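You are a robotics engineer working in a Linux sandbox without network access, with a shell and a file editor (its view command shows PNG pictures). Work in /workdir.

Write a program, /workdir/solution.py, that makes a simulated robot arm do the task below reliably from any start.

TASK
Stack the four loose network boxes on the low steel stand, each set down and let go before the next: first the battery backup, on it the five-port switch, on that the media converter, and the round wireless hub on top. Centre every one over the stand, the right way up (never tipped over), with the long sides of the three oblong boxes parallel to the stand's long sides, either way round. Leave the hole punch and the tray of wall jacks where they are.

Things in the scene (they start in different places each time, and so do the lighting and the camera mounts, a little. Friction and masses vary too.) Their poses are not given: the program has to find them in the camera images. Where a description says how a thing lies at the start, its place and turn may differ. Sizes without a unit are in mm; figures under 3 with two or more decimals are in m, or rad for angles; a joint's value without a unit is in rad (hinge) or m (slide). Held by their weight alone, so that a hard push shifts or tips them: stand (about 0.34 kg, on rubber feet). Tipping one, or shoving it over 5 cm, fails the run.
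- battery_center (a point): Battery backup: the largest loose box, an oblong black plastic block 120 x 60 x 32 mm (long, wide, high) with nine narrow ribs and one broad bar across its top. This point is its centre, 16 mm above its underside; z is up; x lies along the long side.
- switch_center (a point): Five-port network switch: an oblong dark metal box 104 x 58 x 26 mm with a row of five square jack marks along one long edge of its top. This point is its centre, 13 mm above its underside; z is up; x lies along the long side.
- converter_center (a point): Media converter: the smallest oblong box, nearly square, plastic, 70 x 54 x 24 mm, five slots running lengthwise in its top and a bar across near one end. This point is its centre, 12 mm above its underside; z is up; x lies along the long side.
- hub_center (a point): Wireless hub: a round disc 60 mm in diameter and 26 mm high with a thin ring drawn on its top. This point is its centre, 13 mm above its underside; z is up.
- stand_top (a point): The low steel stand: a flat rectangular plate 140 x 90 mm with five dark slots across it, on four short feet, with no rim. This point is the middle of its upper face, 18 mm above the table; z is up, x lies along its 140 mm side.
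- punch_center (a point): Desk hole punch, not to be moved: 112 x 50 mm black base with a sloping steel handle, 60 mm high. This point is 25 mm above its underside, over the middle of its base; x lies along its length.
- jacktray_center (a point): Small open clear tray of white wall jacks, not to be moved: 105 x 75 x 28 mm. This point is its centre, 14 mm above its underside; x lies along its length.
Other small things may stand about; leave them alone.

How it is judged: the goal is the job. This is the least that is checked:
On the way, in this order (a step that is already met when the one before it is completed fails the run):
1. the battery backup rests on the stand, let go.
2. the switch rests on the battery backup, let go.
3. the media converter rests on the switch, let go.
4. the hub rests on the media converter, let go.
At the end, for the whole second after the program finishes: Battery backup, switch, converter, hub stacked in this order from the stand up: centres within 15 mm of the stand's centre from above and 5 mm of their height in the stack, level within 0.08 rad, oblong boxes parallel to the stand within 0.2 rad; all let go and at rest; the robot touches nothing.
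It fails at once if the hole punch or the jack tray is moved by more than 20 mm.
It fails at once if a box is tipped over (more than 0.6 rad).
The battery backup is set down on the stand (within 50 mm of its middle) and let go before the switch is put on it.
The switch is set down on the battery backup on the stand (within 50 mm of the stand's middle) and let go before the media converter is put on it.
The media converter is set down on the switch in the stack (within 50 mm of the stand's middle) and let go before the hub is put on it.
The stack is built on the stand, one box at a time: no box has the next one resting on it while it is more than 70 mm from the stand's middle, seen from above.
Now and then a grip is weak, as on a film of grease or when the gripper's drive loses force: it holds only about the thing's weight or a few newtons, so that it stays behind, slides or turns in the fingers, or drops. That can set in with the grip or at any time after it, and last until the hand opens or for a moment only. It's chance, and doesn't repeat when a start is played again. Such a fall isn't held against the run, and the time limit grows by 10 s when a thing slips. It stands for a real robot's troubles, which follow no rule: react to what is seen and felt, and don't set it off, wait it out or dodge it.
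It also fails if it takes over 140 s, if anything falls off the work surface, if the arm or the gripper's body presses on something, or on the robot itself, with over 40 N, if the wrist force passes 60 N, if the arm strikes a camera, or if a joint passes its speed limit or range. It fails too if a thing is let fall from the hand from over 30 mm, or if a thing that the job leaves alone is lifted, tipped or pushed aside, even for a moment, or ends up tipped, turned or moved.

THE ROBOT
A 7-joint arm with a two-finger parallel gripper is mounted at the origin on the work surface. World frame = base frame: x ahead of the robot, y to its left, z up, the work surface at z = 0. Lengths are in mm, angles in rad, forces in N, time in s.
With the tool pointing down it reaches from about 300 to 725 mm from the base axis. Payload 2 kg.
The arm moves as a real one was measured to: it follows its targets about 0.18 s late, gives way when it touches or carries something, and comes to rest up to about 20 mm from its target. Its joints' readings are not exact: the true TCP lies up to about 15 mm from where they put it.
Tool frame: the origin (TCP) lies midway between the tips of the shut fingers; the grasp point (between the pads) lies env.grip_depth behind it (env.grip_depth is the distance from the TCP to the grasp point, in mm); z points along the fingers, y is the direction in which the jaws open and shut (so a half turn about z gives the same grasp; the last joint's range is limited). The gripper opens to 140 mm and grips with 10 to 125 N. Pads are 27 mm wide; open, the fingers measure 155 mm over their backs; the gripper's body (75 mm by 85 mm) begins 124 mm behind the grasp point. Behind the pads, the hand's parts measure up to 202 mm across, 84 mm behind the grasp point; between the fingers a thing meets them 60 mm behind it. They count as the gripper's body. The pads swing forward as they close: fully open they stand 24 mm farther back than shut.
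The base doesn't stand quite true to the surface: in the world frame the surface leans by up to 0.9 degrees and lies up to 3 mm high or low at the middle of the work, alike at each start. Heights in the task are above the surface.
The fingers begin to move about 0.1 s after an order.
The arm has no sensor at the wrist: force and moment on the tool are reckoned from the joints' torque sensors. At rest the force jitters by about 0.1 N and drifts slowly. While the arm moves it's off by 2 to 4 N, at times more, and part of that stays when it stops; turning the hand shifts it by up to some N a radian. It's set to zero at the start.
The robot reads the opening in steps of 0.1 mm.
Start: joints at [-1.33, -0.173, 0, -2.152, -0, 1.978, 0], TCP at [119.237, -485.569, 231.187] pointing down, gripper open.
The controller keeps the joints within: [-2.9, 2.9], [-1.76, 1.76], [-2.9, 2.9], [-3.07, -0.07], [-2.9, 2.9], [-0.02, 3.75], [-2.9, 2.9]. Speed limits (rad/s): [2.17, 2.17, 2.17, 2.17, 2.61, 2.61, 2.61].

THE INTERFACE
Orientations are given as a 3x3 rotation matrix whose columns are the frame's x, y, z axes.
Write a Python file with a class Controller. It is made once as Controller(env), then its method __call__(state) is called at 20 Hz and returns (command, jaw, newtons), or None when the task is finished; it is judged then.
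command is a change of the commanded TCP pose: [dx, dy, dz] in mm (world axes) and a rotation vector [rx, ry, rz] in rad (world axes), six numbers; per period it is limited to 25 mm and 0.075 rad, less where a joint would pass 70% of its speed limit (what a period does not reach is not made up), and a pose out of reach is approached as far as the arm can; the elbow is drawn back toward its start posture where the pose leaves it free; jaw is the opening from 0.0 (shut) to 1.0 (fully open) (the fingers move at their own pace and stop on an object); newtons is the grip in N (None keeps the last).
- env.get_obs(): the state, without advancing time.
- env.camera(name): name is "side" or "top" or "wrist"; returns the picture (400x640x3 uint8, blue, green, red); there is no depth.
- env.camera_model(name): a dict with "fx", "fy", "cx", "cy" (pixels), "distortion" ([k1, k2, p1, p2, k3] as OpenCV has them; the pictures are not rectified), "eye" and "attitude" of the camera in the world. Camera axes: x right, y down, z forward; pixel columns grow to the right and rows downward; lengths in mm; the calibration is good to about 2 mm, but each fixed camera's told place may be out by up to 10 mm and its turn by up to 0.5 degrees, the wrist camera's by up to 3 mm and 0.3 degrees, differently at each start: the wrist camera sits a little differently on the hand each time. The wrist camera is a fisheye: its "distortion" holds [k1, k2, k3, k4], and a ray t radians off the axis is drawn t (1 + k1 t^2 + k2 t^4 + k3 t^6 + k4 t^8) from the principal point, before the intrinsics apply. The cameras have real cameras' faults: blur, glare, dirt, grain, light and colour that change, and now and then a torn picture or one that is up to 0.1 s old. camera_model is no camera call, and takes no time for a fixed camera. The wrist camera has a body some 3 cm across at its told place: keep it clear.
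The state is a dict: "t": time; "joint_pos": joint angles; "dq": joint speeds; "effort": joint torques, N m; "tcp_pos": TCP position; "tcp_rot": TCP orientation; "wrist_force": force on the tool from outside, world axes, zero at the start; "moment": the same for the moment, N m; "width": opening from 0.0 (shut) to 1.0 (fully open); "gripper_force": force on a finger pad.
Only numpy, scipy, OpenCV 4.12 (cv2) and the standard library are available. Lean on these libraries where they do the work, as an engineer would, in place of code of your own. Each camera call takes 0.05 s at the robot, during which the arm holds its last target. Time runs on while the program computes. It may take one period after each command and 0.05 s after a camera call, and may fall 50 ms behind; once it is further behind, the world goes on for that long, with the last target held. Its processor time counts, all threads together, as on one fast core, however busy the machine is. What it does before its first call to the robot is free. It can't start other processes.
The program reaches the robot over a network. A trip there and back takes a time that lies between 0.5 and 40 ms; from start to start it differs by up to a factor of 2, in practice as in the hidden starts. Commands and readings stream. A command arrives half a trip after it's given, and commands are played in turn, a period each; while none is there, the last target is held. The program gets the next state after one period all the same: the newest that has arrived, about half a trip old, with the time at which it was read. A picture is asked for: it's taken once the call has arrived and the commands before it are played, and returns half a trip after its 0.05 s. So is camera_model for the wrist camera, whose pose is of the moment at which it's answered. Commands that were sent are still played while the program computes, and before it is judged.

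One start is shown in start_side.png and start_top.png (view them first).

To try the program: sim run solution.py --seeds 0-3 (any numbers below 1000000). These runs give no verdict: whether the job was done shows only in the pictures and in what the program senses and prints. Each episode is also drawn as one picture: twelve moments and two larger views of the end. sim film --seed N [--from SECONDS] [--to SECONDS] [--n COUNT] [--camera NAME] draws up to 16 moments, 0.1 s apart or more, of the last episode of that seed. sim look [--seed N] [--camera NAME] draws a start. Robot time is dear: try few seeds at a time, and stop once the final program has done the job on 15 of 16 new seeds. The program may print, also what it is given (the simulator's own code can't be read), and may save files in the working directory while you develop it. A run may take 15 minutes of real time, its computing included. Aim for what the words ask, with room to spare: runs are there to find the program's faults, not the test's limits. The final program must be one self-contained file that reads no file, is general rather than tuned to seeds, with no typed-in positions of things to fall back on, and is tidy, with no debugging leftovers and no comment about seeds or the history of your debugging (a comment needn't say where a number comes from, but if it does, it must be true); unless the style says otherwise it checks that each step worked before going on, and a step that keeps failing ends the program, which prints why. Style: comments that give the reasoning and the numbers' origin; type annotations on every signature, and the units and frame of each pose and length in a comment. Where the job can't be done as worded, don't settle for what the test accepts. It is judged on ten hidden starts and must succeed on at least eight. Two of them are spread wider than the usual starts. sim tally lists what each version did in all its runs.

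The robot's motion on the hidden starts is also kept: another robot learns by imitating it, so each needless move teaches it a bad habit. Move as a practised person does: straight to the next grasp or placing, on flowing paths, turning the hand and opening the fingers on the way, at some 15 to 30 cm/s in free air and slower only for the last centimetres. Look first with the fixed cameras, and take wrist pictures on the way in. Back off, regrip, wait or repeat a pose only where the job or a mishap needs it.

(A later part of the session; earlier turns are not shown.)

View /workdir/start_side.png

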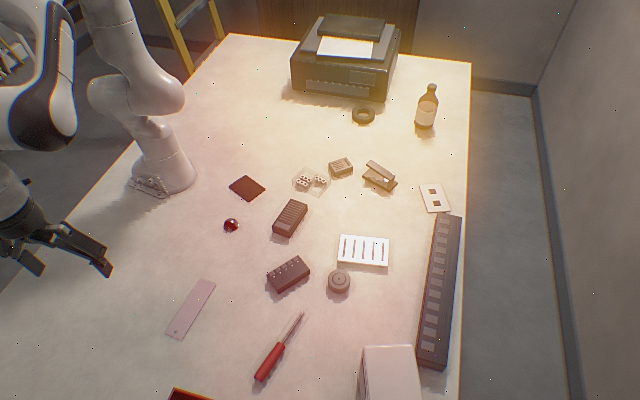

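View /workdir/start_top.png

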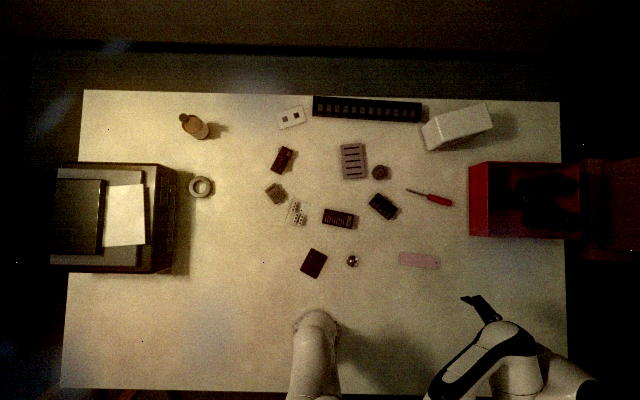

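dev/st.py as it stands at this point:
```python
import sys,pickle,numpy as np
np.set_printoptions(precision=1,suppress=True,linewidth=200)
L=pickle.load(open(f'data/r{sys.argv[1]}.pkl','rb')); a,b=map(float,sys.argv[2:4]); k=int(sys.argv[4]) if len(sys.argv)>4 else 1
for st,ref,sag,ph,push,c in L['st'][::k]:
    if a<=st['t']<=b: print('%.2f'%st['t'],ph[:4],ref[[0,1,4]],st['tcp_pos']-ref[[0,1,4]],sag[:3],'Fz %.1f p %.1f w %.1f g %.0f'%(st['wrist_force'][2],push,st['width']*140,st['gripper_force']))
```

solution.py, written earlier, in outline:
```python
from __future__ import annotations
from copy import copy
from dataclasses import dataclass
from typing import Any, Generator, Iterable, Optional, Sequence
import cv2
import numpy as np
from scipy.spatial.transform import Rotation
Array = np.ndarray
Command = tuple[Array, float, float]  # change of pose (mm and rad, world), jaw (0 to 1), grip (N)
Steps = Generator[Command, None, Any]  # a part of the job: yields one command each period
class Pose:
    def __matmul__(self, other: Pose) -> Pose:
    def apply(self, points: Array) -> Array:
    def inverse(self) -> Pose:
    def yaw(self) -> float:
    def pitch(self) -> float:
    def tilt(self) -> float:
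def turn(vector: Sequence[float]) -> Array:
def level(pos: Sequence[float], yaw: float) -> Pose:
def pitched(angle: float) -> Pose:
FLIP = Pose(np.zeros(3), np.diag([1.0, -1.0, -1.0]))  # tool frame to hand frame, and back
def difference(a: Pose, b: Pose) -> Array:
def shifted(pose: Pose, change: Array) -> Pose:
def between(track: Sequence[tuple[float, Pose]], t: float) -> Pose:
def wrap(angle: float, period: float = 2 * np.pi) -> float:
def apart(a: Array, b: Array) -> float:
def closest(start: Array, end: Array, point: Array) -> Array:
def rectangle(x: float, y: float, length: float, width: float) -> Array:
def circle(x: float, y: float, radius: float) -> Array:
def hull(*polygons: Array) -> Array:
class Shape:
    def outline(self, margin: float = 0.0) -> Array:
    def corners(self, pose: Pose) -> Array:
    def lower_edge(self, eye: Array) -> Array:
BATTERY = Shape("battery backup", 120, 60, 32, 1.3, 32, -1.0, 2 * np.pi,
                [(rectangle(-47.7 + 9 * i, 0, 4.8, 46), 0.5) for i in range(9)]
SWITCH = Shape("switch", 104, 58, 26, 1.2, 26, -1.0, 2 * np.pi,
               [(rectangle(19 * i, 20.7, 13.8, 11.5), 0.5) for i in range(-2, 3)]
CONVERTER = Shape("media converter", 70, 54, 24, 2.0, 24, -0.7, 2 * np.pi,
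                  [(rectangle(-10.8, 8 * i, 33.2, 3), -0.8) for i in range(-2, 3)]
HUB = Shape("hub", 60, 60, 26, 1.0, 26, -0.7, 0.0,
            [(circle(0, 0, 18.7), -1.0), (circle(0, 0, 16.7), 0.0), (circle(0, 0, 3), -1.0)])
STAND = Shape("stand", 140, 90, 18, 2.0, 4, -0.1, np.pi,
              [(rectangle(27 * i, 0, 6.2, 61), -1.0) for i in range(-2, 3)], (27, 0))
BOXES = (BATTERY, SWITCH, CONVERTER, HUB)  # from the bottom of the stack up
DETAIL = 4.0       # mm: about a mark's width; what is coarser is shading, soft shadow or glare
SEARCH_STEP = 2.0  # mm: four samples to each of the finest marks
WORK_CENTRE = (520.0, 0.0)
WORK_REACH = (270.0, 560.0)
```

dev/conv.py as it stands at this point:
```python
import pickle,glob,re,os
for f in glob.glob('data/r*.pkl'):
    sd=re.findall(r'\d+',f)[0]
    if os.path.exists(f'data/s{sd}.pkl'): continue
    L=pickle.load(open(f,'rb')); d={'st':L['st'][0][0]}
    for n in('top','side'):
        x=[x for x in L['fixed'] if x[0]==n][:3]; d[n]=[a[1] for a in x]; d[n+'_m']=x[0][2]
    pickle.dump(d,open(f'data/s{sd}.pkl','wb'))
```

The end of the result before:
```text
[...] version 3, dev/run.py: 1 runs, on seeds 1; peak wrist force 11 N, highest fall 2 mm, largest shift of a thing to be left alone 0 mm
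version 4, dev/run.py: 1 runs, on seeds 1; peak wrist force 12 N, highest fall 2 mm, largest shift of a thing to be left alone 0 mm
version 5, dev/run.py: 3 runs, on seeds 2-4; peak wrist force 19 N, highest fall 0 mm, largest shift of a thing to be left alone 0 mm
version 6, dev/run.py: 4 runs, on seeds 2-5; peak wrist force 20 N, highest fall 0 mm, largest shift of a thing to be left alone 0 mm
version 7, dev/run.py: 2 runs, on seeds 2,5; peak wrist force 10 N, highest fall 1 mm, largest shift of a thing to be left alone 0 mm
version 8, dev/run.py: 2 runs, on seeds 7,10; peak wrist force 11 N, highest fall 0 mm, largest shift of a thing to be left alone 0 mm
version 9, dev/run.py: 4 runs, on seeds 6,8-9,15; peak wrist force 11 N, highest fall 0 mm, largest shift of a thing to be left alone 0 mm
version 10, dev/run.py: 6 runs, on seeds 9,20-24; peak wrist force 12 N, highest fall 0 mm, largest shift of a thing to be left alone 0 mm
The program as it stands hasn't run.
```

```bash
cd /workdir && sed -n 768,865p solution.py
```

```bash
cd /workdir && sed -n '/arm.z += 5  # they/,$p' solution.py; cat dev/bench.py dev/mont.py; cat dev/out.txt | grep -v data/cap | tail -150
```

```text
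        self.job: Optional[Steps] = None
        self.registration = np.zeros((2, 3))  # shifts that make the top and side cameras agree: mm, world
        self.seen: dict[Shape, Pose] = {}     # where the fixed cameras saw each thing: mm, world
        self.offsets: dict[Shape, Array] = {}  # from there to where the wrist camera saw it: mm, world
        self.stacked: list[Shape] = []

    def __call__(self, state: dict[str, Any]) -> Optional[Command]:
        if self.job is None:
            self.arm = Arm(state)
            self.job = self.run()
        else:
            self.arm.sense(state)
        return next(self.job, None)

    def run(self) -> Steps:
        try:
            self.calibrate_wrist()
            self.survey()
            for shape in BOXES:
                yield from self.stack(shape)
            yield from self.rise(self.stack_top + 45)
            print("All four boxes are stacked.")
        except GiveUp as reason:
            print(f"Stopped: {reason}.")

    def stack(self, shape: Shape) -> Steps:
        """Puts one box on the stack. Each try ends with a look at where the box then lies."""
        pose = self.expected(shape)  # mm, world
        for _ in range(ATTEMPTS):
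            try:
                grasp, held = yield from self.pick(shape, pose)
                if (yield from self.lift(shape, grasp, held)):
                    held = yield from self.carry(shape, grasp, held)
                pose = yield from self.release(shape, grasp, held)
            except Mishap as mishap:
                print(f"{self.arm.t:.1f} s: {mishap}.")
                pose = yield from self.recover(shape)
            if self.seated(shape, pose):
                self.stacked.append(shape)
                self.stand.pos[2] += 0.5 * (pose.pos[2] - self.stack_top)  # one more measure of its height
                return
            print(f"{self.arm.t:.1f} s: the {shape.name} is not in its place yet.")
        raise GiveUp(f"the {shape.name} is not in its place after {ATTEMPTS} tries")

    # ---- looking

    def calibrate_wrist(self) -> None:
        """Takes the wrist camera's mount (mm, hand frame) as told, and corrects it by the pads."""
        self.lens = self.env.camera_model("wrist")
        self.first_view = view = View(self.env.camera("wrist"), self.lens)
        view.pose = (self.arm.pose @ FLIP).inverse() @ view.pose
        self.mount = FLIP @ Pose(view.pose.pos - mount_error(view, self.arm.opening), view.pose.rot)

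    def fixed_views(self) -> list[View]:
        """The top and side views. The median of three pictures has less grain, and no tear."""
        views = []
        for name, shift in zip(("top", "side"), self.registration):
            view = View(np.median([self.env.camera(name) for _ in range(3)], axis=0), self.env.camera_model(name))
            view.pose.pos += shift
            views.append(view)
        return views

    def wrist_view(self) -> tuple[View, Pose]:
        """A wrist view, and the hand's pose (mm, world) at the moment it was taken."""
        picture = self.env.camera("wrist")
        self.arm.sense(self.env.get_obs())
        hand = between(self.arm.track, self.arm.t - PICTURE_AGE)
        view = View(picture, self.lens, hand @ self.mount)
        view.clear = hand_mask(view, hand, self.arm.opening)
        return view, hand

    def survey(self) -> None:
        """Finds everything with the fixed cameras, the most distinct things first."""
        views = self.fixed_views()
        matches = find(views, STAND, [], slack=30.0)  # each camera may be out by 10 mm and 0.5 degrees
        if best_of(matches).score < CONFIRMED:
            raise GiveUp("the stand is not to be seen")
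        self.seen[STAND] = blend(*matches)
        for view, match, shift in zip(views, matches, self.registration):
            if match.score > CONFIRMED:
                shift[:] = self.seen[STAND].pos - match.pose.pos
                view.pose.pos += shift
        for shape in (HUB, BATTERY, SWITCH, CONVERTER):  # the wrist camera confirms each before it is touched
            self.seen[shape] = blend(*find(views, shape, self.seen.items()))
        self.clutter = chart_clutter(views)
        self.stand = self.expected(STAND)  # the best knowledge of it: mm, world

    def offset_at(self, pos: Array) -> Array:
        """From the fixed cameras' world to the arm's (mm) about pos (mm, world). It varies by
        some 10 mm across the table, so the things measured nearest count most."""
        if not self.offsets:
            return np.zeros(3)
        weights = [1 / (apart(self.seen[shape].pos, pos) ** 2 + 50 ** 2) for shape in self.offsets]
        return np.average(list(self.offsets.values()), axis=0, weights=weights)

    def expected(self, shape: Shape) -> Pose:
        """Where (mm, world) the arm should find a thing that has not been moved."""
        pose = self.seen[shape]
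```

```text
                arm.z += 5  # they are round the box, but on what it lies on: grip a little higher
                return pose
            if arm.t > deadline:
                raise Mishap(f"the hand does not get to the {shape.name}")
            slowing = np.clip(45 + 1.6 * (arm.z - depth), 45, 180)  # mm/s
            yield arm.step(z, FREE_SPEED if arm.remaining > ARRIVING else slowing)

    def check_grip(self, shape: Shape, grasp: Grasp) -> None:
        """The fingers shut once the box is gone. While they still press on something, it has not."""
        if self.arm.opening < grasp.span - 10 and (self.arm.squeeze < 3 or self.arm.opening < 20):
            raise Mishap(f"the {shape.name} slipped from the fingers")

    def carrying_height(self, shape: Shape, held: Pose) -> float:
        """The hand's height (mm, world) that keeps a held box (mm, hand frame) clear of everything."""
        return self.safe_height(self.stand.pos) - float(shape.corners(held)[:, 2].min())

    def lift(self, shape: Shape, grasp: Grasp, held: Pose) -> Steps:
        """Raises a gripped box (mm, hand frame) until it may start sideways, and returns True.
        If the grip is felt to go slack, sets the box back and returns False."""
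        arm = self.arm
        start, cruise = arm.z, self.carrying_height(shape, held) + 15  # mm, world
        above_stack = self.stack_top - shape.corners(held)[:, 2].min() + 5
        # The last 55 mm are climbed while the glide covers its first 20. Beside the stack there is no such room.
        clear = start + 6 if self.over_stack(arm.place) else max(cruise - 55, start + 25)
        if apart(arm.place, self.stand.pos) < 140:
            clear = max(clear, above_stack)
        top = clear + 10 if self.over_stack(arm.place) else max(cruise, clear + 10)
        slack = 0
        while arm.z < clear and slack < 2:
            self.check_grip(shape, grasp)
            slack = slack + 1 if arm.squeeze < GRIP_FORCE / 3 else 0
            yield arm.step(start if slack else top)
        if slack < 2:
            return True
        print(f"{arm.t:.1f} s: the grip on the {shape.name} is slack; taking it again.")
        settled = np.inf
        while arm.t < settled:  # the hand follows the reference up and down again, LAG later
            self.check_grip(shape, grasp)
            if abs(arm.z - start) > 1:
                settled = np.inf
            elif settled == np.inf:
                settled = arm.t + (LAG if arm.speed > 15 or arm.climb else 0.0)
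            yield arm.step(start, 80.0, touching=True)
        return False

    def carry(self, shape: Shape, grasp: Grasp, held: Pose) -> Steps:
        """Takes a lifted box to the stack and lowers it until it is felt to rest.
        Takes and returns its pose in the hand (mm, hand frame)."""
        arm = self.arm
        stand_looks = 0  # the stand is measured once, before the first box covers it
        if not self.stacked and STAND not in self.offsets and not self.over_stack(arm.place):
            self.stand, stand_looks = self.expected(STAND), 3
        goal, seat = self.setting(shape, held)  # seat: the hand's height (mm, world) at contact
        arm.glide(goal, self.viewing_bow(goal) if stand_looks else (0.0, 0.0))
        held_looks, patience = 2, arm.t + arm.duration + 3
        while True:
            self.check_grip(shape, grasp)
            looked = True
            if stand_looks and self.time_to_sight_stand(shape, held):
                stand_looks = 0 if self.sight_stand(shape, held) else stand_looks - 1
            elif held_looks and arm.distance < 60:  # late, to catch a slip on the way, yet in time to allow for it
                sighting = self.sight_held(shape, held)
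                held, held_looks = (sighting, 0) if sighting else (held, held_looks - 1)
            else:
                looked = False
            if looked:
                goal, seat = self.setting(shape, held)
                arm.adjust(goal)
            lined_up = not held_looks and arm.remaining < 4 and (arm.stray < 5 or arm.t > patience)
            if arm.remaining > ARRIVING and not self.over_stack(arm.start):
                z = self.carrying_height(shape, held) + min(15.0, 0.35 * (arm.remaining - ARRIVING))
            elif lined_up or (arm.z < seat + 12 and arm.climb < 0):
                z = seat - 25
            else:  # high enough for the arm's overshoot, and for the low end of a box yet to be levelled
                z = seat + 18 + shape.length / 2 * abs(goal[3] - arm.place[3])
            height = arm.pose.pos[2] - seat
            # The force wanders by 2 N while lowering. If nothing is felt even well below the seat,
            # the box is resting and sliding up in a weak grip.
            if z < seat and arm.z < seat + 20 and (arm.push > (4 if height < 10 else 8) or height < -10
                                                   or (arm.z < seat - 24 and arm.speed < 5)):
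                arm.ease()
                return held
            slowing = np.clip(TOUCH_SPEED + 2.0 * (arm.z - seat - 8), TOUCH_SPEED, 180)  # mm/s
            yield arm.step(z, FREE_SPEED if z > arm.z else slowing, touching=z < seat and height < 5)

    def release(self, shape: Shape, grasp: Grasp, held: Pose) -> Steps:
        """Lets go of a resting box (mm, hand frame), and returns its pose as then seen (mm, world)."""
        arm = self.arm
        z, box = arm.z, arm.pose @ held
        arm.jaw = min(grasp.span + 2 * grasp.gap, FULL_OPENING)
        for _ in range(20):
            yield arm.step(z, touching=True)
            if arm.opening > arm.jaw - 5:
                break
        else:
            raise GiveUp("the fingers do not open")
        for _ in range(2):  # the first picture may be torn, or show the box still settling
            match = locate(self.wrist_view()[0], shape, level(box.pos, box.yaw), 20.0)
            if match.score > RECOGNISED:
                match.pose.pos[2] = (match.pose.pos[2] + box.pos[2]) / 2  # touch tells its height as well as sight
                return match.pose
            yield arm.step(z, touching=True)
        raise Mishap(f"the {shape.name} is not to be seen where it was let go")

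    def recover(self, shape: Shape) -> Steps:
        """Draws the empty hand up and looks for a lost box; returns its pose (mm, world)."""
        arm = self.arm
        lost = arm.pose.pos  # mm, world
        arm.halt()
        arm.jaw = max(arm.opening, shape.width + 2 * FINGER_GAP)
        others = [other for other in BOXES if other is not shape and other not in self.stacked]
        # It may lie on the table, on something about a box high, or on the stack: mm, world.
        bases = [self.table, self.table + 25] + [self.stack_top] * (apart(lost, self.stand.pos) < 150)
        for height in (max(130.0, self.stack_top + 70), 280.0):  # mm, world; the second for a wider view
            for _ in range(10):  # a falling box comes to rest meanwhile
                yield arm.step(height)
            yield from self.rise(height - 10)
            view, _ = self.wrist_view()
            found = []
            for base in bases:
                taken = [(other, self.expected(other)) for other in others if base == self.table]
                match, = find([view], shape, taken, around=np.array([*lost[:2], base + shape.height]),
                              reach=(height, height))
                leaning = refine(view, shape, match.pose, may_lean=True, rounds=8)
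                found.append(leaning if leaning.score > match.score + 0.08 and leaning.pose.tilt > 0.1 else match)
                if found[-1].score > CLEAR:
                    break
            if best_of(found).score > RECOGNISED + 0.1:
                return best_of(found).pose
            # It may have rolled away, or lie where the hand hides it.
            matches = find(self.fixed_views(), shape, [(other, self.seen[other]) for other in others])
            if best_of(matches).score > RECOGNISED:
                pose = blend(*matches)
                return level(pose.pos + self.offset_at(pose.pos), pose.yaw)
        raise GiveUp(f"the {shape.name} is nowhere to be seen the right way up")
import sys,pickle,glob; sys.path.insert(0,'dev')
import sx as S
from sx import *
from multiprocessing import Pool
np.set_printoptions(precision=2,suppress=True,linewidth=220)
SH={s.name:s for s in BOXES+(STAND,)}; D=[]
for f in sorted(glob.glob('data/r*.pkl')+glob.glob('data/old/r[25].pkl')+glob.glob('data/touch*')):
    L=pickle.load(open(f,'rb'))
    for t,fn,n,pic,cam,g,p,sc,clear,v in L['fits']:
        if fn in('release','reach','pick','run') and (clear.shape==(400,640)) and np.hypot(*(cam[0]-g[0])[:2])<110:
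            V=View(pic,L['lens'],Pose(*cam)); V.clear=clear.astype('f4'); D.append((f,t,fn,SH[n],V,level(g[0],Pose(*g).yaw),L.get('touch',{}).get(n)))
def job(a):
    S.EDGEW,S.GAM=a; out=f'{a}\n'
    for sh in BOXES:
        R=[]
        for f,t,fn,s,V,g,touch in D:
            if s is not sh: continue
            M=[]
            for fl in((0,np.pi) if sh.yaw_period else (0,)):
                G=level(g.pos,g.yaw+fl); y=np.array([-.09,0,.09]) if sh.yaw_period else np.zeros(1)
                M+=[refine(V,sh,q) for q in peaks(correlate(V,sh,G,(28,28),y),G,y,3,6)]
            b=best_of(M); w=max([m.score for m in M if apart(m.pose.pos,b.pose.pos)>4 or abs(wrap(m.pose.yaw-b.pose.yaw))>1],default=0)
            R.append((b.score,b.score-w,w,b.pose.pos[2]-g.pos[2] if fn=='release' else np.nan,b.pose.pos[2]-touch if touch else np.nan))
        R=np.array(R); out+='  %s n=%d score min %s gap min %s wrong max %.2f rel z %.1f sd %.1f max %.1f touch %s\n'%(sh.name[:3],len(R),np.sort(R[:,0])[:3],np.sort(R[:,1])[:3],R[:,2].max(),np.nanmean(R[:,3]),np.nanstd(R[:,3]),np.nanmax(abs(R[:,3]-np.nanmedian(R[:,3]))),R[:,4][~np.isnan(R[:,4])].round(0))
    return out
print(*Pool(4).map(job,[(1,1),(.1,1),(.02,1),(.1,.3),(.02,.3),(.1,.01)]))
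import pickle,cv2,numpy as np,sys
def rect(img,m,z=15,s=1.5):
    xs=np.arange(850,200,-s); ys=np.arange(450,-450,-s)
    X,Y=np.meshgrid(xs,ys,indexing='ij')
    P=np.stack([X,Y,np.full_like(X,z)],-1)
    c=(P-m['eye'])@m['attitude']
    K=np.array([[m['fx'],0,m['cx']],[0,m['fy'],m['cy']],[0,0,1]])
    uv=cv2.projectPoints(c.reshape(-1,3),np.zeros(3),np.zeros(3),K,m['distortion'])[0].reshape(X.shape+(2,)).astype('f4')
    return cv2.remap(img,uv[...,0],uv[...,1],cv2.INTER_CUBIC)
if __name__=='__main__':
  a,b=int(sys.argv[1]),int(sys.argv[2])
  rows=[]
  for i in range(a,b):
    d=pickle.load(open(f'data/s{i}.pkl','rb'))
    r=[]
    for n in('top','side'):
        im=np.median(np.array(d[n]),0).astype('f4')
        o=rect(im,d[n+'_m'],s=1.8)
        o=np.clip(o/np.median(o),0,1.5)/1.5
        r.append((o**0.7*255).astype('u1'))
    rows.append(np.hstack(r))
  rows=[np.hstack(rows[i:i+2]) for i in range(0,len(rows),2)]
  cv2.imwrite('dev/m.png',np.vstack(rows))
      == placed: push 9 track [-2.4  3.3] box-target [-0.2  2.7  2.4]
      19.9 reach med d= [-3.3 -5.  -0.1] yaw 0.01 tilt [-0. -0.] fit 0.56 0.98 seen 1.00 v [-107.  -29. -161.] 28ms
      == gripped: track [ 0.2 -0.6] w 51.8 held [ 0.1  0.  12.5] gap 9.0 shift 0.0
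      22.4 held (array([1.5, 0. , 2.9]), -0.0) 22ms
      23.8 release med d= [ 0.5 -0.1 -0.5] yaw -0.00 tilt [-0.  0.] fit 0.40 0.89 seen 0.93 v [12. -7. 12.] 51ms
      == placed: push 6 track [-2.   2.2] box-target [-1.5  2.  -0.1]
      26.5 reach hub d= [0.6 1.4 1. ] yaw -0.00 tilt [-0.  0.] fit 0.45 0.94 seen 1.00 v [ -34.   71. -130.] 7ms
      == gripped: track [ 0.3 -0.9] w 57.2 held [-0.7  0.  16. ] gap 9.0 shift 0.0
      30.4 held (array([-0.1, -0.1, -0.4]), 0.0) 34ms
      31.5 release hub d= [0.9 0.2 0.1] yaw 0.00 tilt [-0.  0.] fit 0.55 0.97 seen 1.00 v [16.  3. 11.] 7ms
      == placed: push 10 track [-5.6  2.4] box-target [-4.6  2.5  0.9]
    All four boxes are stacked.
    t 32.025 {'bat': array([ 1.6, -2.3,  2.7]), 'swi': array([-0.6, -8.8,  5. ]), 'med': array([ -3.6, -13. ,   4.6]), 'hub': array([ 0.8, -4.5,  4.4])}
seed 20: ran (32.28 s, 1.51 s of it while the program computed)
  peaks (forces smoothed over 0.04 s; joint_speed as a share of its limit): {'wrist_N': 10.46, 'joint_speed': 0.56}
  printed:
      5.7 reach bat d= [7.  8.7 2. ] yaw 0.01 tilt [-0. -0.] fit 0.74 0.94 seen 0.19 v [100. 171. -87.] 62ms
      6.5 reach bat d= [0.8 0.1 1.3] yaw 0.00 tilt [-0. -0.] fit 0.77 0.96 seen 0.94 v [  12.   63. -109.] 51ms
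      == gripped: track [-0.  -0.8] w 58.2 held [ 0.5  0.  23.1] gap 9.0 shift 0.0
      8.6 sight_stand sta d= [ 0.1 -2.7  0.2] yaw 0.01 tilt [-0.  0.] fit 0.66 0.96 seen 1.00 v [-208.  -25.    1.] 59ms
      9.2 held (array([1.2, 1. , 2.5]), -0.01) 47ms
      10.7 release bat d= [ 1.3  0.6 -0. ] yaw -0.00 tilt [ 0. -0.] fit 0.67 0.92 seen 0.81 v [3. 1. 5.] 31ms
      == placed: push 22 track [0.2 0.2] box-target [1.5 0.7 2.9]
      13.0 reach swi d= [-3.9 -2.7  1.4] yaw 0.02 tilt [ 0. -0.] fit 0.64 0.93 seen 0.97 v [  11.  -75. -152.] 47ms
      == gripped: track [2.2 0.1] w 55.9 held [-1.8  0.  17.1] gap 9.0 shift 0.0
      16.5 held (array([0.6, 0.6, 2.4]), -0.0) 46ms
      17.7 release swi d= [ 1.   0.4 -0.9] yaw 0.00 tilt [-0. -0.] fit 0.48 0.90 seen 0.87 v [-0.  1.  0.] 35ms
      == placed: push 9 track [-0.2 -1.4] box-target [ 0.8 -1.   0.1]
      19.7 reach med d= [-0.8  1.8  2.4] yaw 0.02 tilt [-0. -0.] fit 0.55 0.98 seen 1.00 v [  -4.  -51. -152.] 28ms
      == gripped: track [-0.5 -0.3] w 51.7 held [ 0.5  0.  12.9] gap 9.0 shift 0.0
      22.5 held (array([ 0.4,  0.7, -3.2]), -0.0) 23ms
      23.8 release med d= [ 1.2  1.1 -0.7] yaw -0.01 tilt [-0. -0.] fit 0.42 0.88 seen 0.93 v [-0.  1.  0.] 20ms
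      == placed: push 5 track [ 0.9 -0.5] box-target [2.2 0.6 1.1]
      25.3 reach hub d= [ 0.4 -0.7 -1.6] yaw 0.00 tilt [ 0. -0.] fit 0.52 0.85 seen 1.00 v [  36.  -72. -183.] 15ms
      == gripped: track [0.4 0.2] w 57.3 held [-0.3  0.  16.1] gap 9.0 shift 0.0
      28.2 held (array([0.1, 0.6, 1.9]), -0.0) 24ms
      29.4 release hub d= [0.3 0.1 0. ] yaw -0.00 tilt [-0. -0.] fit 0.47 0.85 seen 0.97 v [0. 0. 1.] 7ms
      == placed: push 5 track [-1.4 -0.9] box-target [-1.1 -0.9 -0.6]
    All four boxes are stacked.
    t 29.9667 {'bat': array([7.8, 8.9, 2. ]), 'sta': array([8. , 6.2, 2.1]), 'swi': array([4. , 4.8, 2.9]), 'med': array([6.3, 8.3, 3.7]), 'hub': array([6.5, 6.5, 2. ])}
seed 21: ran (31.07 s, 1.3 s of it while the program computed)
  peaks (forces smoothed over 0.04 s; joint_speed as a share of its limit): {'wrist_N': 12.15, 'joint_speed': 0.59}
  printed:
      4.9 reach bat d= [ 0.6 -6.3  3.5] yaw 0.01 tilt [ 0. -0.] fit 0.69 0.92 seen 0.85 v [161. 135. -94.] 35ms
      5.6 reach bat d= [1.6 0.1 0.9] yaw 0.00 tilt [ 0. -0.] fit 0.70 0.94 seen 0.89 v [  25.   52. -114.] 39ms
      == gripped: track [ 0.7 -0.3] w 58.2 held [-0.5  0.  24.1] gap 9.0 shift 0.0
      7.8 sight_stand sta d= [-3.8 -5.6  2.1] yaw 0.04 tilt [0. 0.] fit 0.39 0.85 seen 1.00 v [-317.   88.  -25.] 143ms
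      8.3 held (array([-0.7,  0.3,  1.8]), 0.01) 33ms
      9.9 release bat d= [ 0.6 -0.  -1.3] yaw 0.01 tilt [-0.  0.] fit 0.69 0.95 seen 0.84 v [ 5. -1.  5.] 40ms
      == placed: push 6 track [0.6 0.2] box-target [1.1 0.1 0.5]
      11.7 reach swi d= [-0.8  0.2  2.4] yaw 0.01 tilt [-0.  0.] fit 0.33 0.59 seen 0.99 v [  34.  -47. -133.] 80ms
      == gripped: track [ 2.3 -0.3] w 55.8 held [-0.9  0.  16.7] gap 9.0 shift 0.0
      14.4 held (array([ 1.6,  0.1, -0.7]), -0.0) 30ms
      15.9 release swi d= [1.4 0.7 1.1] yaw 0.01 tilt [0. 0.] fit 0.46 0.91 seen 0.87 v [-0.  1.  0.] 31ms
      == placed: push 22 track [-0.6  0.2] box-target [ 0.7  1.  -0.4]
      17.3 reach med d= [ 1.7  4.2 -0.1] yaw 0.04 tilt [-0.  0.] fit 0.45 0.97 seen 0.98 v [  11.   76. -198.] 23ms
      == gripped: track [0.4 0.2] w 51.8 held [-0.4  0.  16.7] gap 9.0 shift 0.0
      20.0 held (array([1.6, 0.6, 1.9]), -0.0) 24ms
      21.2 release med d= [ 0.7 -0.2 -1. ] yaw -0.00 tilt [-0. -0.] fit 0.44 0.98 seen 0.91 v [ 0. -3.  0.] 23ms
      == placed: push 10 track [-1.   0.2] box-target [-0.4  0.   0.9]
      23.2 reach hub d= [ 1.2  3.9 -1.1] yaw -0.00 tilt [0. 0.] fit 0.45 0.93 seen 0.98 v [ -19.   96. -131.] 8ms
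      == gripped: track [-0.5  0.7] w 57.3 held [ 0.6  0.  16.4] gap 9.0 shift 0.0
      26.5 held (array([0.9, 0.4, 1.5]), -0.0) 21ms
      27.8 release hub d= [ 0.5  0.3 -0. ] yaw 0.00 tilt [-0.  0.] fit 0.42 0.95 seen 0.97 v [ 1. -2.  1.] 11ms
      == placed: push 16 track [-1.7 -0.3] box-target [-1.2 -0.1 -0.4]
    All four boxes are stacked.
    t 28.375 {'bat': array([ 2.2, -6.2,  2.7]), 'sta': array([ -1.6, -11.8,   3.7]), 'swi': array([-0. , -8. ,  4.5]), 'med': array([ 1.3, -5.5,  3.6]), 'hub': array([ 1.8, -3.3,  3. ])}
seed 22: ran (31.42 s, 2.15 s of it while the program computed)
  peaks (forces smoothed over 0.04 s; joint_speed as a share of its limit): {'wrist_N': 9.26, 'joint_speed': 0.57}
  printed:
      4.2 reach bat d= [ 3.6 -5.5  7.6] yaw 0.01 tilt [ 0. -0.] fit 0.57 0.94 seen 0.25 v [ 215.  136. -118.] 63ms
      4.9 reach bat d= [ 3.1  0.7 -2.7] yaw 0.02 tilt [0. 0.] fit 0.66 0.88 seen 0.95 v [  98.   65. -127.] 35ms
      == gripped: track [ 0.7 -0.2] w 58.3 held [-0.6  0.  25.1] gap 9.0 shift 0.0
      7.5 held (array([1.6, 0.3, 1.5]), -0.0) 34ms
      8.9 release bat d= [ 1.6 -0.7  0.1] yaw 0.00 tilt [0. 0.] fit 0.60 0.92 seen 0.83 v [17. -9. 17.] 35ms
      == placed: push 28 track [-0.5 -1. ] box-target [ 1.2 -1.5  0.6]
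      10.6 reach swi d= [ 2.2  1.2 -1.4] yaw 0.02 tilt [0. 0.] fit 0.43 0.86 seen 0.97 v [  -4.  102. -132.] 74ms
      == gripped: track [-0.3 -0.4] w 55.9 held [ 0.3  0.  16.1] gap 9.0 shift 0.0
      13.4 held (array([ 1.6,  0.3, -0.3]), -0.0) 39ms
      14.9 release swi d= [ 1.1 -0.2  0.7] yaw 0.00 tilt [0. 0.] fit 0.46 0.88 seen 0.87 v [ 5. -2.  5.] 32ms
      == placed: push 16 track [0.1 0.2] box-target [ 1.3  0.1 -0. ]
      16.1 reach med d= [ 0.7 -0.8 -1.3] yaw 0.03 tilt [-0. -0.] fit 0.49 0.96 seen 1.00 v [ -83.   55. -161.] 23ms
      == gripped: track [0.4 0.7] w 51.8 held [-0.5  0.  12.3] gap 6.5 shift 0.0
      18.5 held (array([1.2, 0.3, 2.6]), 0.0) 25ms
      19.6 release med d= [ 0.3 -0.1 -0.6] yaw 0.00 tilt [-0.  0.] fit 0.39 0.94 seen 0.90 v [-0.  0. -1.] 19ms
      == placed: push 4 track [-2.   0.7] box-target [-1.8  0.7  1.1]
      22.6 reach hub d= [ 2.6  2.5 -2.9] yaw 0.00 tilt [-0.  0.] fit 0.48 0.91 seen 0.99 v [ -19.   85. -103.] 7ms
      == gripped: track [-0.5  0. ] w 57.4 held [ 0.5  0.  15. ] gap 9.0 shift 0.0
      26.9 held (array([1.6, 0.2, 1.5]), 0.0) 21ms
      28.0 release hub d= [ 1.4  0.4 -0.4] yaw 0.00 tilt [-0.  0.] fit 0.32 0.90 seen 0.99 v [20.  2. 18.] 28ms
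      == placed: push 5 track [-5.3  2.7] box-target [-3.6  3.   0.1]
    All four boxes are stacked.
    t 28.5583 {'bat': array([ 6.8, -4.9,  2.9]), 'swi': array([ 9. , -3.7,  2.1]), 'med': array([ 8.1, -5.3,  1.9]), 'hub': array([11. , -1.9,  0.4])}
seed 23: ran (36.88 s, 4.17 s of it while the program computed)
  peaks (forces smoothed over 0.04 s; joint_speed as a share of its limit): {'wrist_N': 9.45, 'joint_speed': 0.57}
  printed:
      3.9 reach bat d= [6.9 2.4 6.1] yaw 0.01 tilt [0. 0.] fit 0.57 0.86 seen 1.00 v [ 211.  173. -106.] 43ms
      4.6 reach bat d= [ 0.8 -0.1  4.5] yaw 0.00 tilt [-0. -0.] fit 0.73 0.91 seen 0.96 v [  77.   89. -128.] 36ms
      == gripped: track [0.4 0.3] w 58.1 held [ 0.4  0.  23.2] gap 9.0 shift 0.0
      6.5 sight_stand sta d= [-1.6  3.6 -2.8] yaw 0.03 tilt [-0. -0.] fit 0.59 0.94 seen 1.00 v [41. 30. 71.] 63ms
      7.9 held (array([-0.4, -0.6,  1.8]), 0.0) 43ms
      9.5 release bat d= [ 1.4  0.1 -2.1] yaw 0.00 tilt [0. 0.] fit 0.68 0.95 seen 0.86 v [ 28. -11.  21.] 48ms
      == placed: push 10 track [-0.4  0.9] box-target [1.1 0.9 2.5]
      11.6 reach swi d= [ 2.5 -1.   0.1] yaw 0.02 tilt [-0.  0.] fit 0.50 0.92 seen 0.99 v [  5.  61. -79.] 32ms
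      == gripped: track [-0.1 -0.5] w 55.6 held [-0.5  0.  14.9] gap 9.0 shift 0.0
      14.6 sight_held swi d= [-1.4 -0.9  7.7] yaw -0.02 tilt [0.2 3.8] fit 0.36 0.80 seen 0.75 v [  11. -136.    8.] 59ms
      14.6 sight_held swi d= [-7.9  0.9  6.6] yaw -0.06 tilt [14.   0.5] fit 0.18 0.56 seen 0.78 v [  11. -136.    8.] 64ms
      14.6 sight_held swi d= [-15.1   2.9   4. ] yaw -0.02 tilt [-0.8  1.7] fit 0.15 0.68 seen 0.82 v [  11. -136.    8.] 64ms
      14.6 held (array([-1.2, -1.1,  1.4]), 0.0) 220ms
      16.0 release swi d= [ 1.9  1.8 -3. ] yaw 0.02 tilt [-0. -0.] fit 0.17 0.72 seen 0.91 v [17. -0. 13.] 67ms
      16.2 release swi d= [ 1.5  1.7 -2.5] yaw 0.02 tilt [-0. -0.] fit 0.17 0.73 seen 0.92 v [ 6. -1.  5.] 67ms
    16.3 s: the switch is not to be seen where it was let go.
      found [ 585.1 -148.7   85.3] -2.93
      22.4 reach med d= [ 1.5  1.4 -2.5] yaw 0.02 tilt [-0.  0.] fit 0.45 0.92 seen 0.99 v [ -14.   69. -135.] 23ms
      == gripped: track [ 0.3 -1.7] w 51.5 held [ 0.4  0.  12. ] gap 9.0 shift 0.0
      25.9 held (array([ 1.7, -0.8,  2.3]), 0.0) 33ms
      27.3 release med d= [ 1.   0.  -0.9] yaw -0.00 tilt [-0. -0.] fit 0.49 0.95 seen 0.94 v [6. 2. 4.] 24ms
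      == placed: push 6 track [ 0.4 -0.2] box-target [ 1.3 -0.1 -0.8]
      29.1 reach hub d= [ 1.3 -1.4 -1.9] yaw -0.00 tilt [-0.  0.] fit 0.52 0.93 seen 1.00 v [   6.  101. -130.] 12ms
      == gripped: track [ 0.2 -0.2] w 57.1 held [-0.2  0.  14.6] gap 9.0 shift 0.0
      32.2 held (array([ 0.6, -1. ,  2.7]), 0.0) 35ms
      33.4 release hub d= [ 1.2  0.2 -1.7] yaw -0.00 tilt [-0.  0.] fit 0.46 0.95 seen 0.99 v [ 1.  0. -0.] 16ms
      == placed: push 19 track [-1.2 -0.6] box-target [ 0.1 -0.3 -1.2]
    All four boxes are stacked.
    t 33.9667 {'bat': array([7.8, 2.3, 6.4]), 'sta': array([6.1, 5.9, 5. ]), 'swi': array([9.1, 4. , 5.4]), 'med': array([9.7, 5.6, 4. ]), 'hub': array([10.3,  3.4,  3.7])}
seed 24: ran (19.57 s, 4.39 s of it while the program computed)
  peaks (forces smoothed over 0.04 s; joint_speed as a share of its limit): {'wrist_N': 9.49, 'joint_speed': 0.66}
  printed:
      4.5 reach bat d= [  2.7 -12.4   9. ] yaw 0.01 tilt [-0. -0.] fit 0.48 0.91 seen 0.37 v [ 224.   85. -112.] 71ms
      5.2 reach bat d= [ 4.3 -0.3 -3.5] yaw 0.01 tilt [0. 0.] fit 0.70 0.93 seen 0.94 v [  52.   25. -122.] 39ms
      == gripped: track [-0.1 -0.9] w 58.4 held [ 0.4  0.  25.1] gap 6.5 shift 0.0
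      7.4 sight_stand sta d= [-4.2 -1.1  2.3] yaw -0.00 tilt [0. 0.] fit 0.63 0.94 seen 1.00 v [-293.   81.   -5.] 52ms
      7.8 held (array([0.9, 0.4, 1.5]), -0.0) 35ms
      9.3 release bat d= [ 1.2 -0.5  0.5] yaw -0.00 tilt [0. 0.] fit 0.70 0.95 seen 0.74 v [ 4. -3.  7.] 68ms
      == placed: push 6 track [-0.1 -0.2] box-target [ 1.2 -0.6 -0. ]
      11.2 reach swi d= [ 5.3  3.5 12.3] yaw 0.01 tilt [0. 0.] fit 0.23 0.15 seen 0.94 v [-26. 145. -81.] 84ms
      11.4 reach swi d= [1.9 6.5 8.1] yaw 0.01 tilt [0. 0.] fit 0.40 0.07 seen 0.95 v [  9. -61. -55.] 80ms
      11.8 reach swi d= [ 1.3  5.4 10.8] yaw 0.01 tilt [0. 0.] fit 0.37 0.16 seen 0.88 v [-25.  22. -43.] 91ms
      12.0 reach swi d= [-3.2 -2.7 12.8] yaw 0.03 tilt [0. 0.] fit 0.27 0.17 seen 0.92 v [ -9.  -6. -10.] 91ms
      12.2 reach swi d= [-0.1  6.3  2.3] yaw 0.00 tilt [ 0. -0.] fit 0.39 -0.03 seen 0.87 v [ 0.  0. -2.] 95ms
    12.2 s: the switch is not where it was expected.
    Stopped: the switch is nowhere to be seen the right way up.
    t 15.6417 {'bat': array([  7.1, -12.7,   3.3]), 'sta': array([  2.9, -13.7,   4.5])}
seed 9 drawn, picture: /workdir/pics/film_44_9.png
seed 20 drawn, picture: /workdir/pics/film_44_20.png
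seed 21 drawn, picture: /workdir/pics/film_44_21.png
seed 22 drawn, picture: /workdir/pics/film_44_22.png
seed 23 drawn, picture: /workdir/pics/film_44_23.png
seed 24 drawn, picture: /workdir/pics/film_44_24.png
6 run
```

```bash
cd /workdir && cp solution.py dev/v10.py && cat > dev/sw.py <<'E'
import sys,pickle; sys.path.insert(0,'.')
from solution import *
# contact sheet of the switch in both fixed cameras on every captured start
out=[];T={}
for sd in range(52):
    d=pickle.load(open(f'data/s{sd}.pkl','rb'))
    V=[View(np.median(d[n],0),d[n+'_m']) for n in('top','side')]
    taken=[]
    for sh in (STAND,HUB,BATTERY,SWITCH,CONVERTER):
        ms=find(V,sh,taken,30 if sh is STAND else 6)
        off=ms[1].pose.pos-ms[0].pose.pos
        best=max(ms,key=lambda m:m.score).pose
        if sh is STAND: V[0].pose.pos+=off; best=ms[1].pose
        taken.append((sh,best)); T[sd,sh.name]=(best.pos,best.yaw,[m.score for m in ms])
        if sh is SWITCH:
            g=Grid(62,40,.8); r=[]
            for v,m in zip(V,ms):
                im=v.sample(best.apply(g.points))[0]; c=np.median(im[30:70,30:120]); im=np.uint8(np.clip((im-c)*200+110,0,255))
                cv2.putText(im,'%d %.2f'%(sd,m.score),(2,12),0,.4,255); r.append(im)
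            out.append(np.hstack(r))
pickle.dump(T,open('data/truth_fixed.pkl','wb'))
while len(out)%5: out.append(out[0]*0)
cv2.imwrite('dev/m.png',np.vstack([np.hstack(out[i:i+5]) for i in range(0,len(out),5)]))
E
OMP_NUM_THREADS=1 python3 dev/sw.py; nproc
```

View /workdir/dev/m.png

```text
4
```

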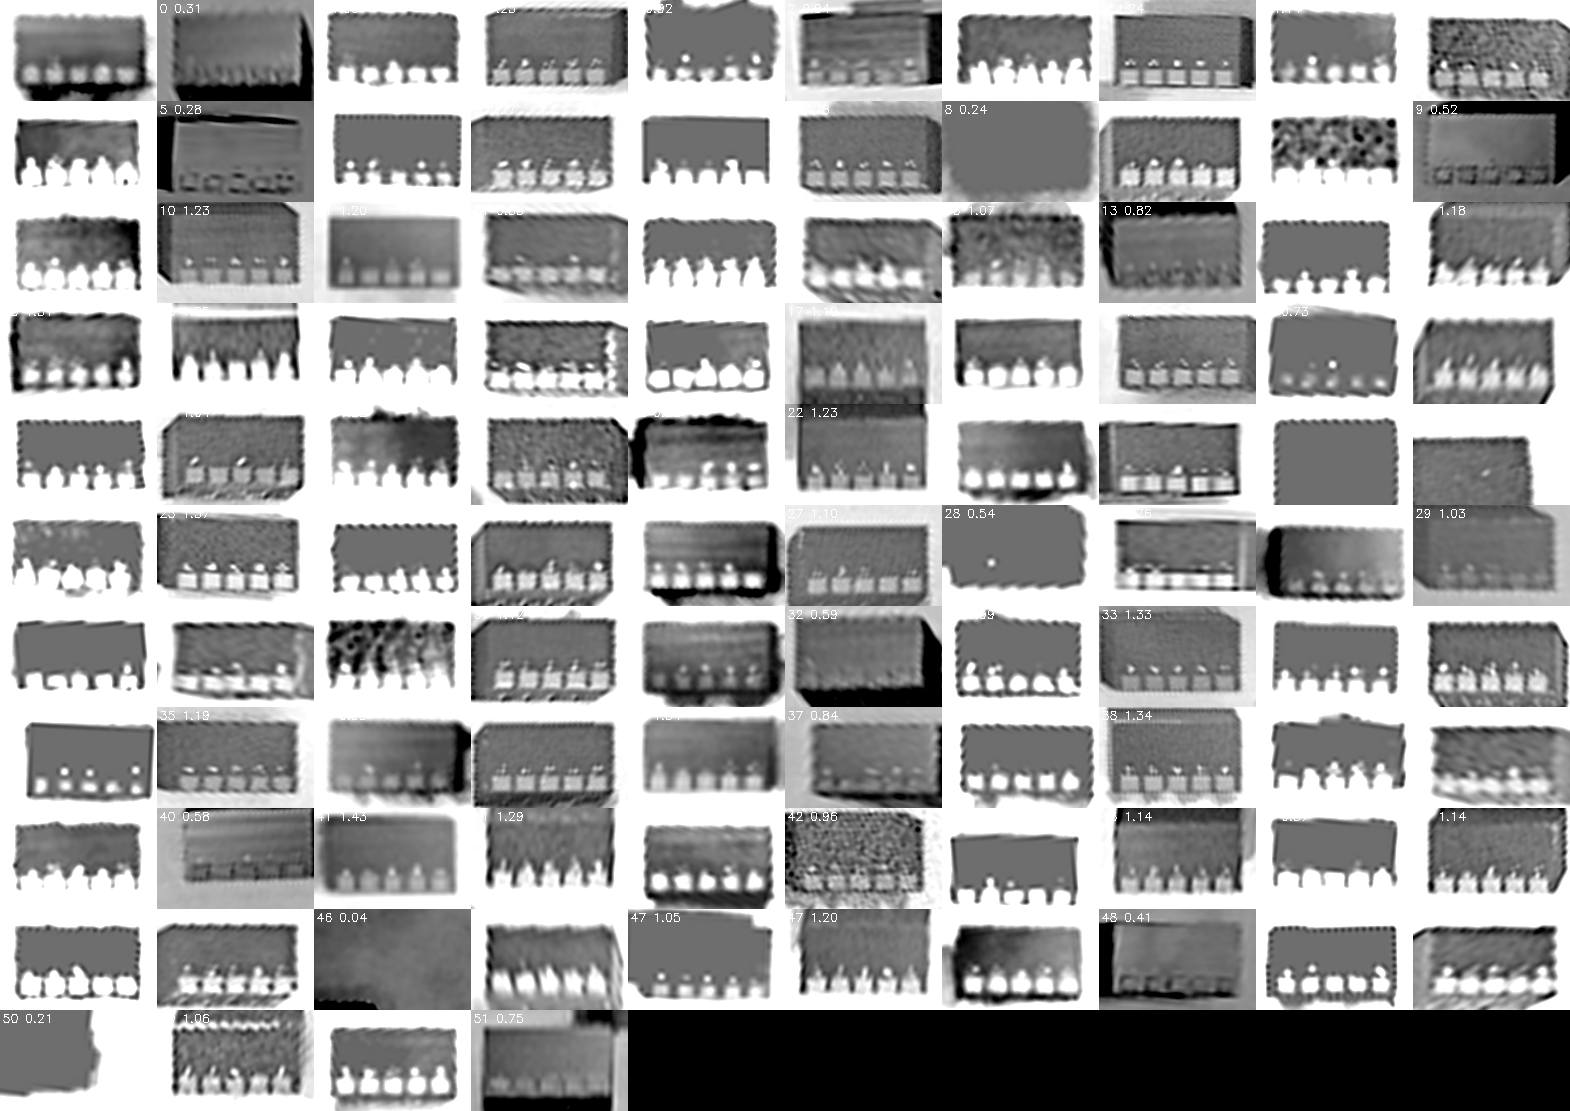

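```bash
cd /workdir && python3 - <<'E'
import sys,pickle; sys.path.insert(0,'.'); sys.path.insert(0,'dev')
from solution import *
from mont import rect
d=pickle.load(open('data/s24.pkl','rb'))
r=[]
for n in('top','side'):
    im=np.median(np.array(d[n]),0).astype('f4'); o=rect(im,d[n+'_m'],26,1.1); o=np.clip(o/np.median(o),0,1.5)/1.5; r.append((o**.6*255).astype('u1'))
cv2.imwrite('dev/m.png',np.hstack(r))
E
python3 dev/st.py 24 0 0.2; python3 - <<'E'
import pickle,sys; sys.path.insert(0,'/workdir')
from solution import *
L=pickle.load(open('/workdir/data/r24.pkl','rb')); print({k:(v[0].round(),round(Pose(*v).yaw,2)) for k,v in L['seen'].items()})
seen=set();o=[]
for f in L['fits']:
    if round(f[0],2) not in seen and f[0]<12: seen.add(round(f[0],2)); im=f[3].copy(); cv2.putText(im,'%.1f'%f[0],(5,20),0,.7,(0,0,255)); o.append(im)
cv2.imwrite('/workdir/dev/m2.png',np.vstack([np.hstack(o[:2]),np.hstack(o[2:4]),np.hstack(o[4:6])]))
E
```

View /workdir/dev/m.png

View /workdir/dev/m2.png

```text
0.00 pick [ 119.6 -484.8  227.8] [-0.6 -0.2  0. ] [0. 0. 0.] Fz 0.0 p 0.0 w 140.0 g 0
{'stand': (array([ 414., -244.,   18.]), 2.91), 'hub': (array([691., -48.,  26.]), 0.0), 'battery backup': (array([ 613., -303.,   32.]), -2.68), 'switch': (array([257.,  30.,  26.]), 2.69), 'media converter': (array([403., 364.,  24.]), -1.58)}
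```

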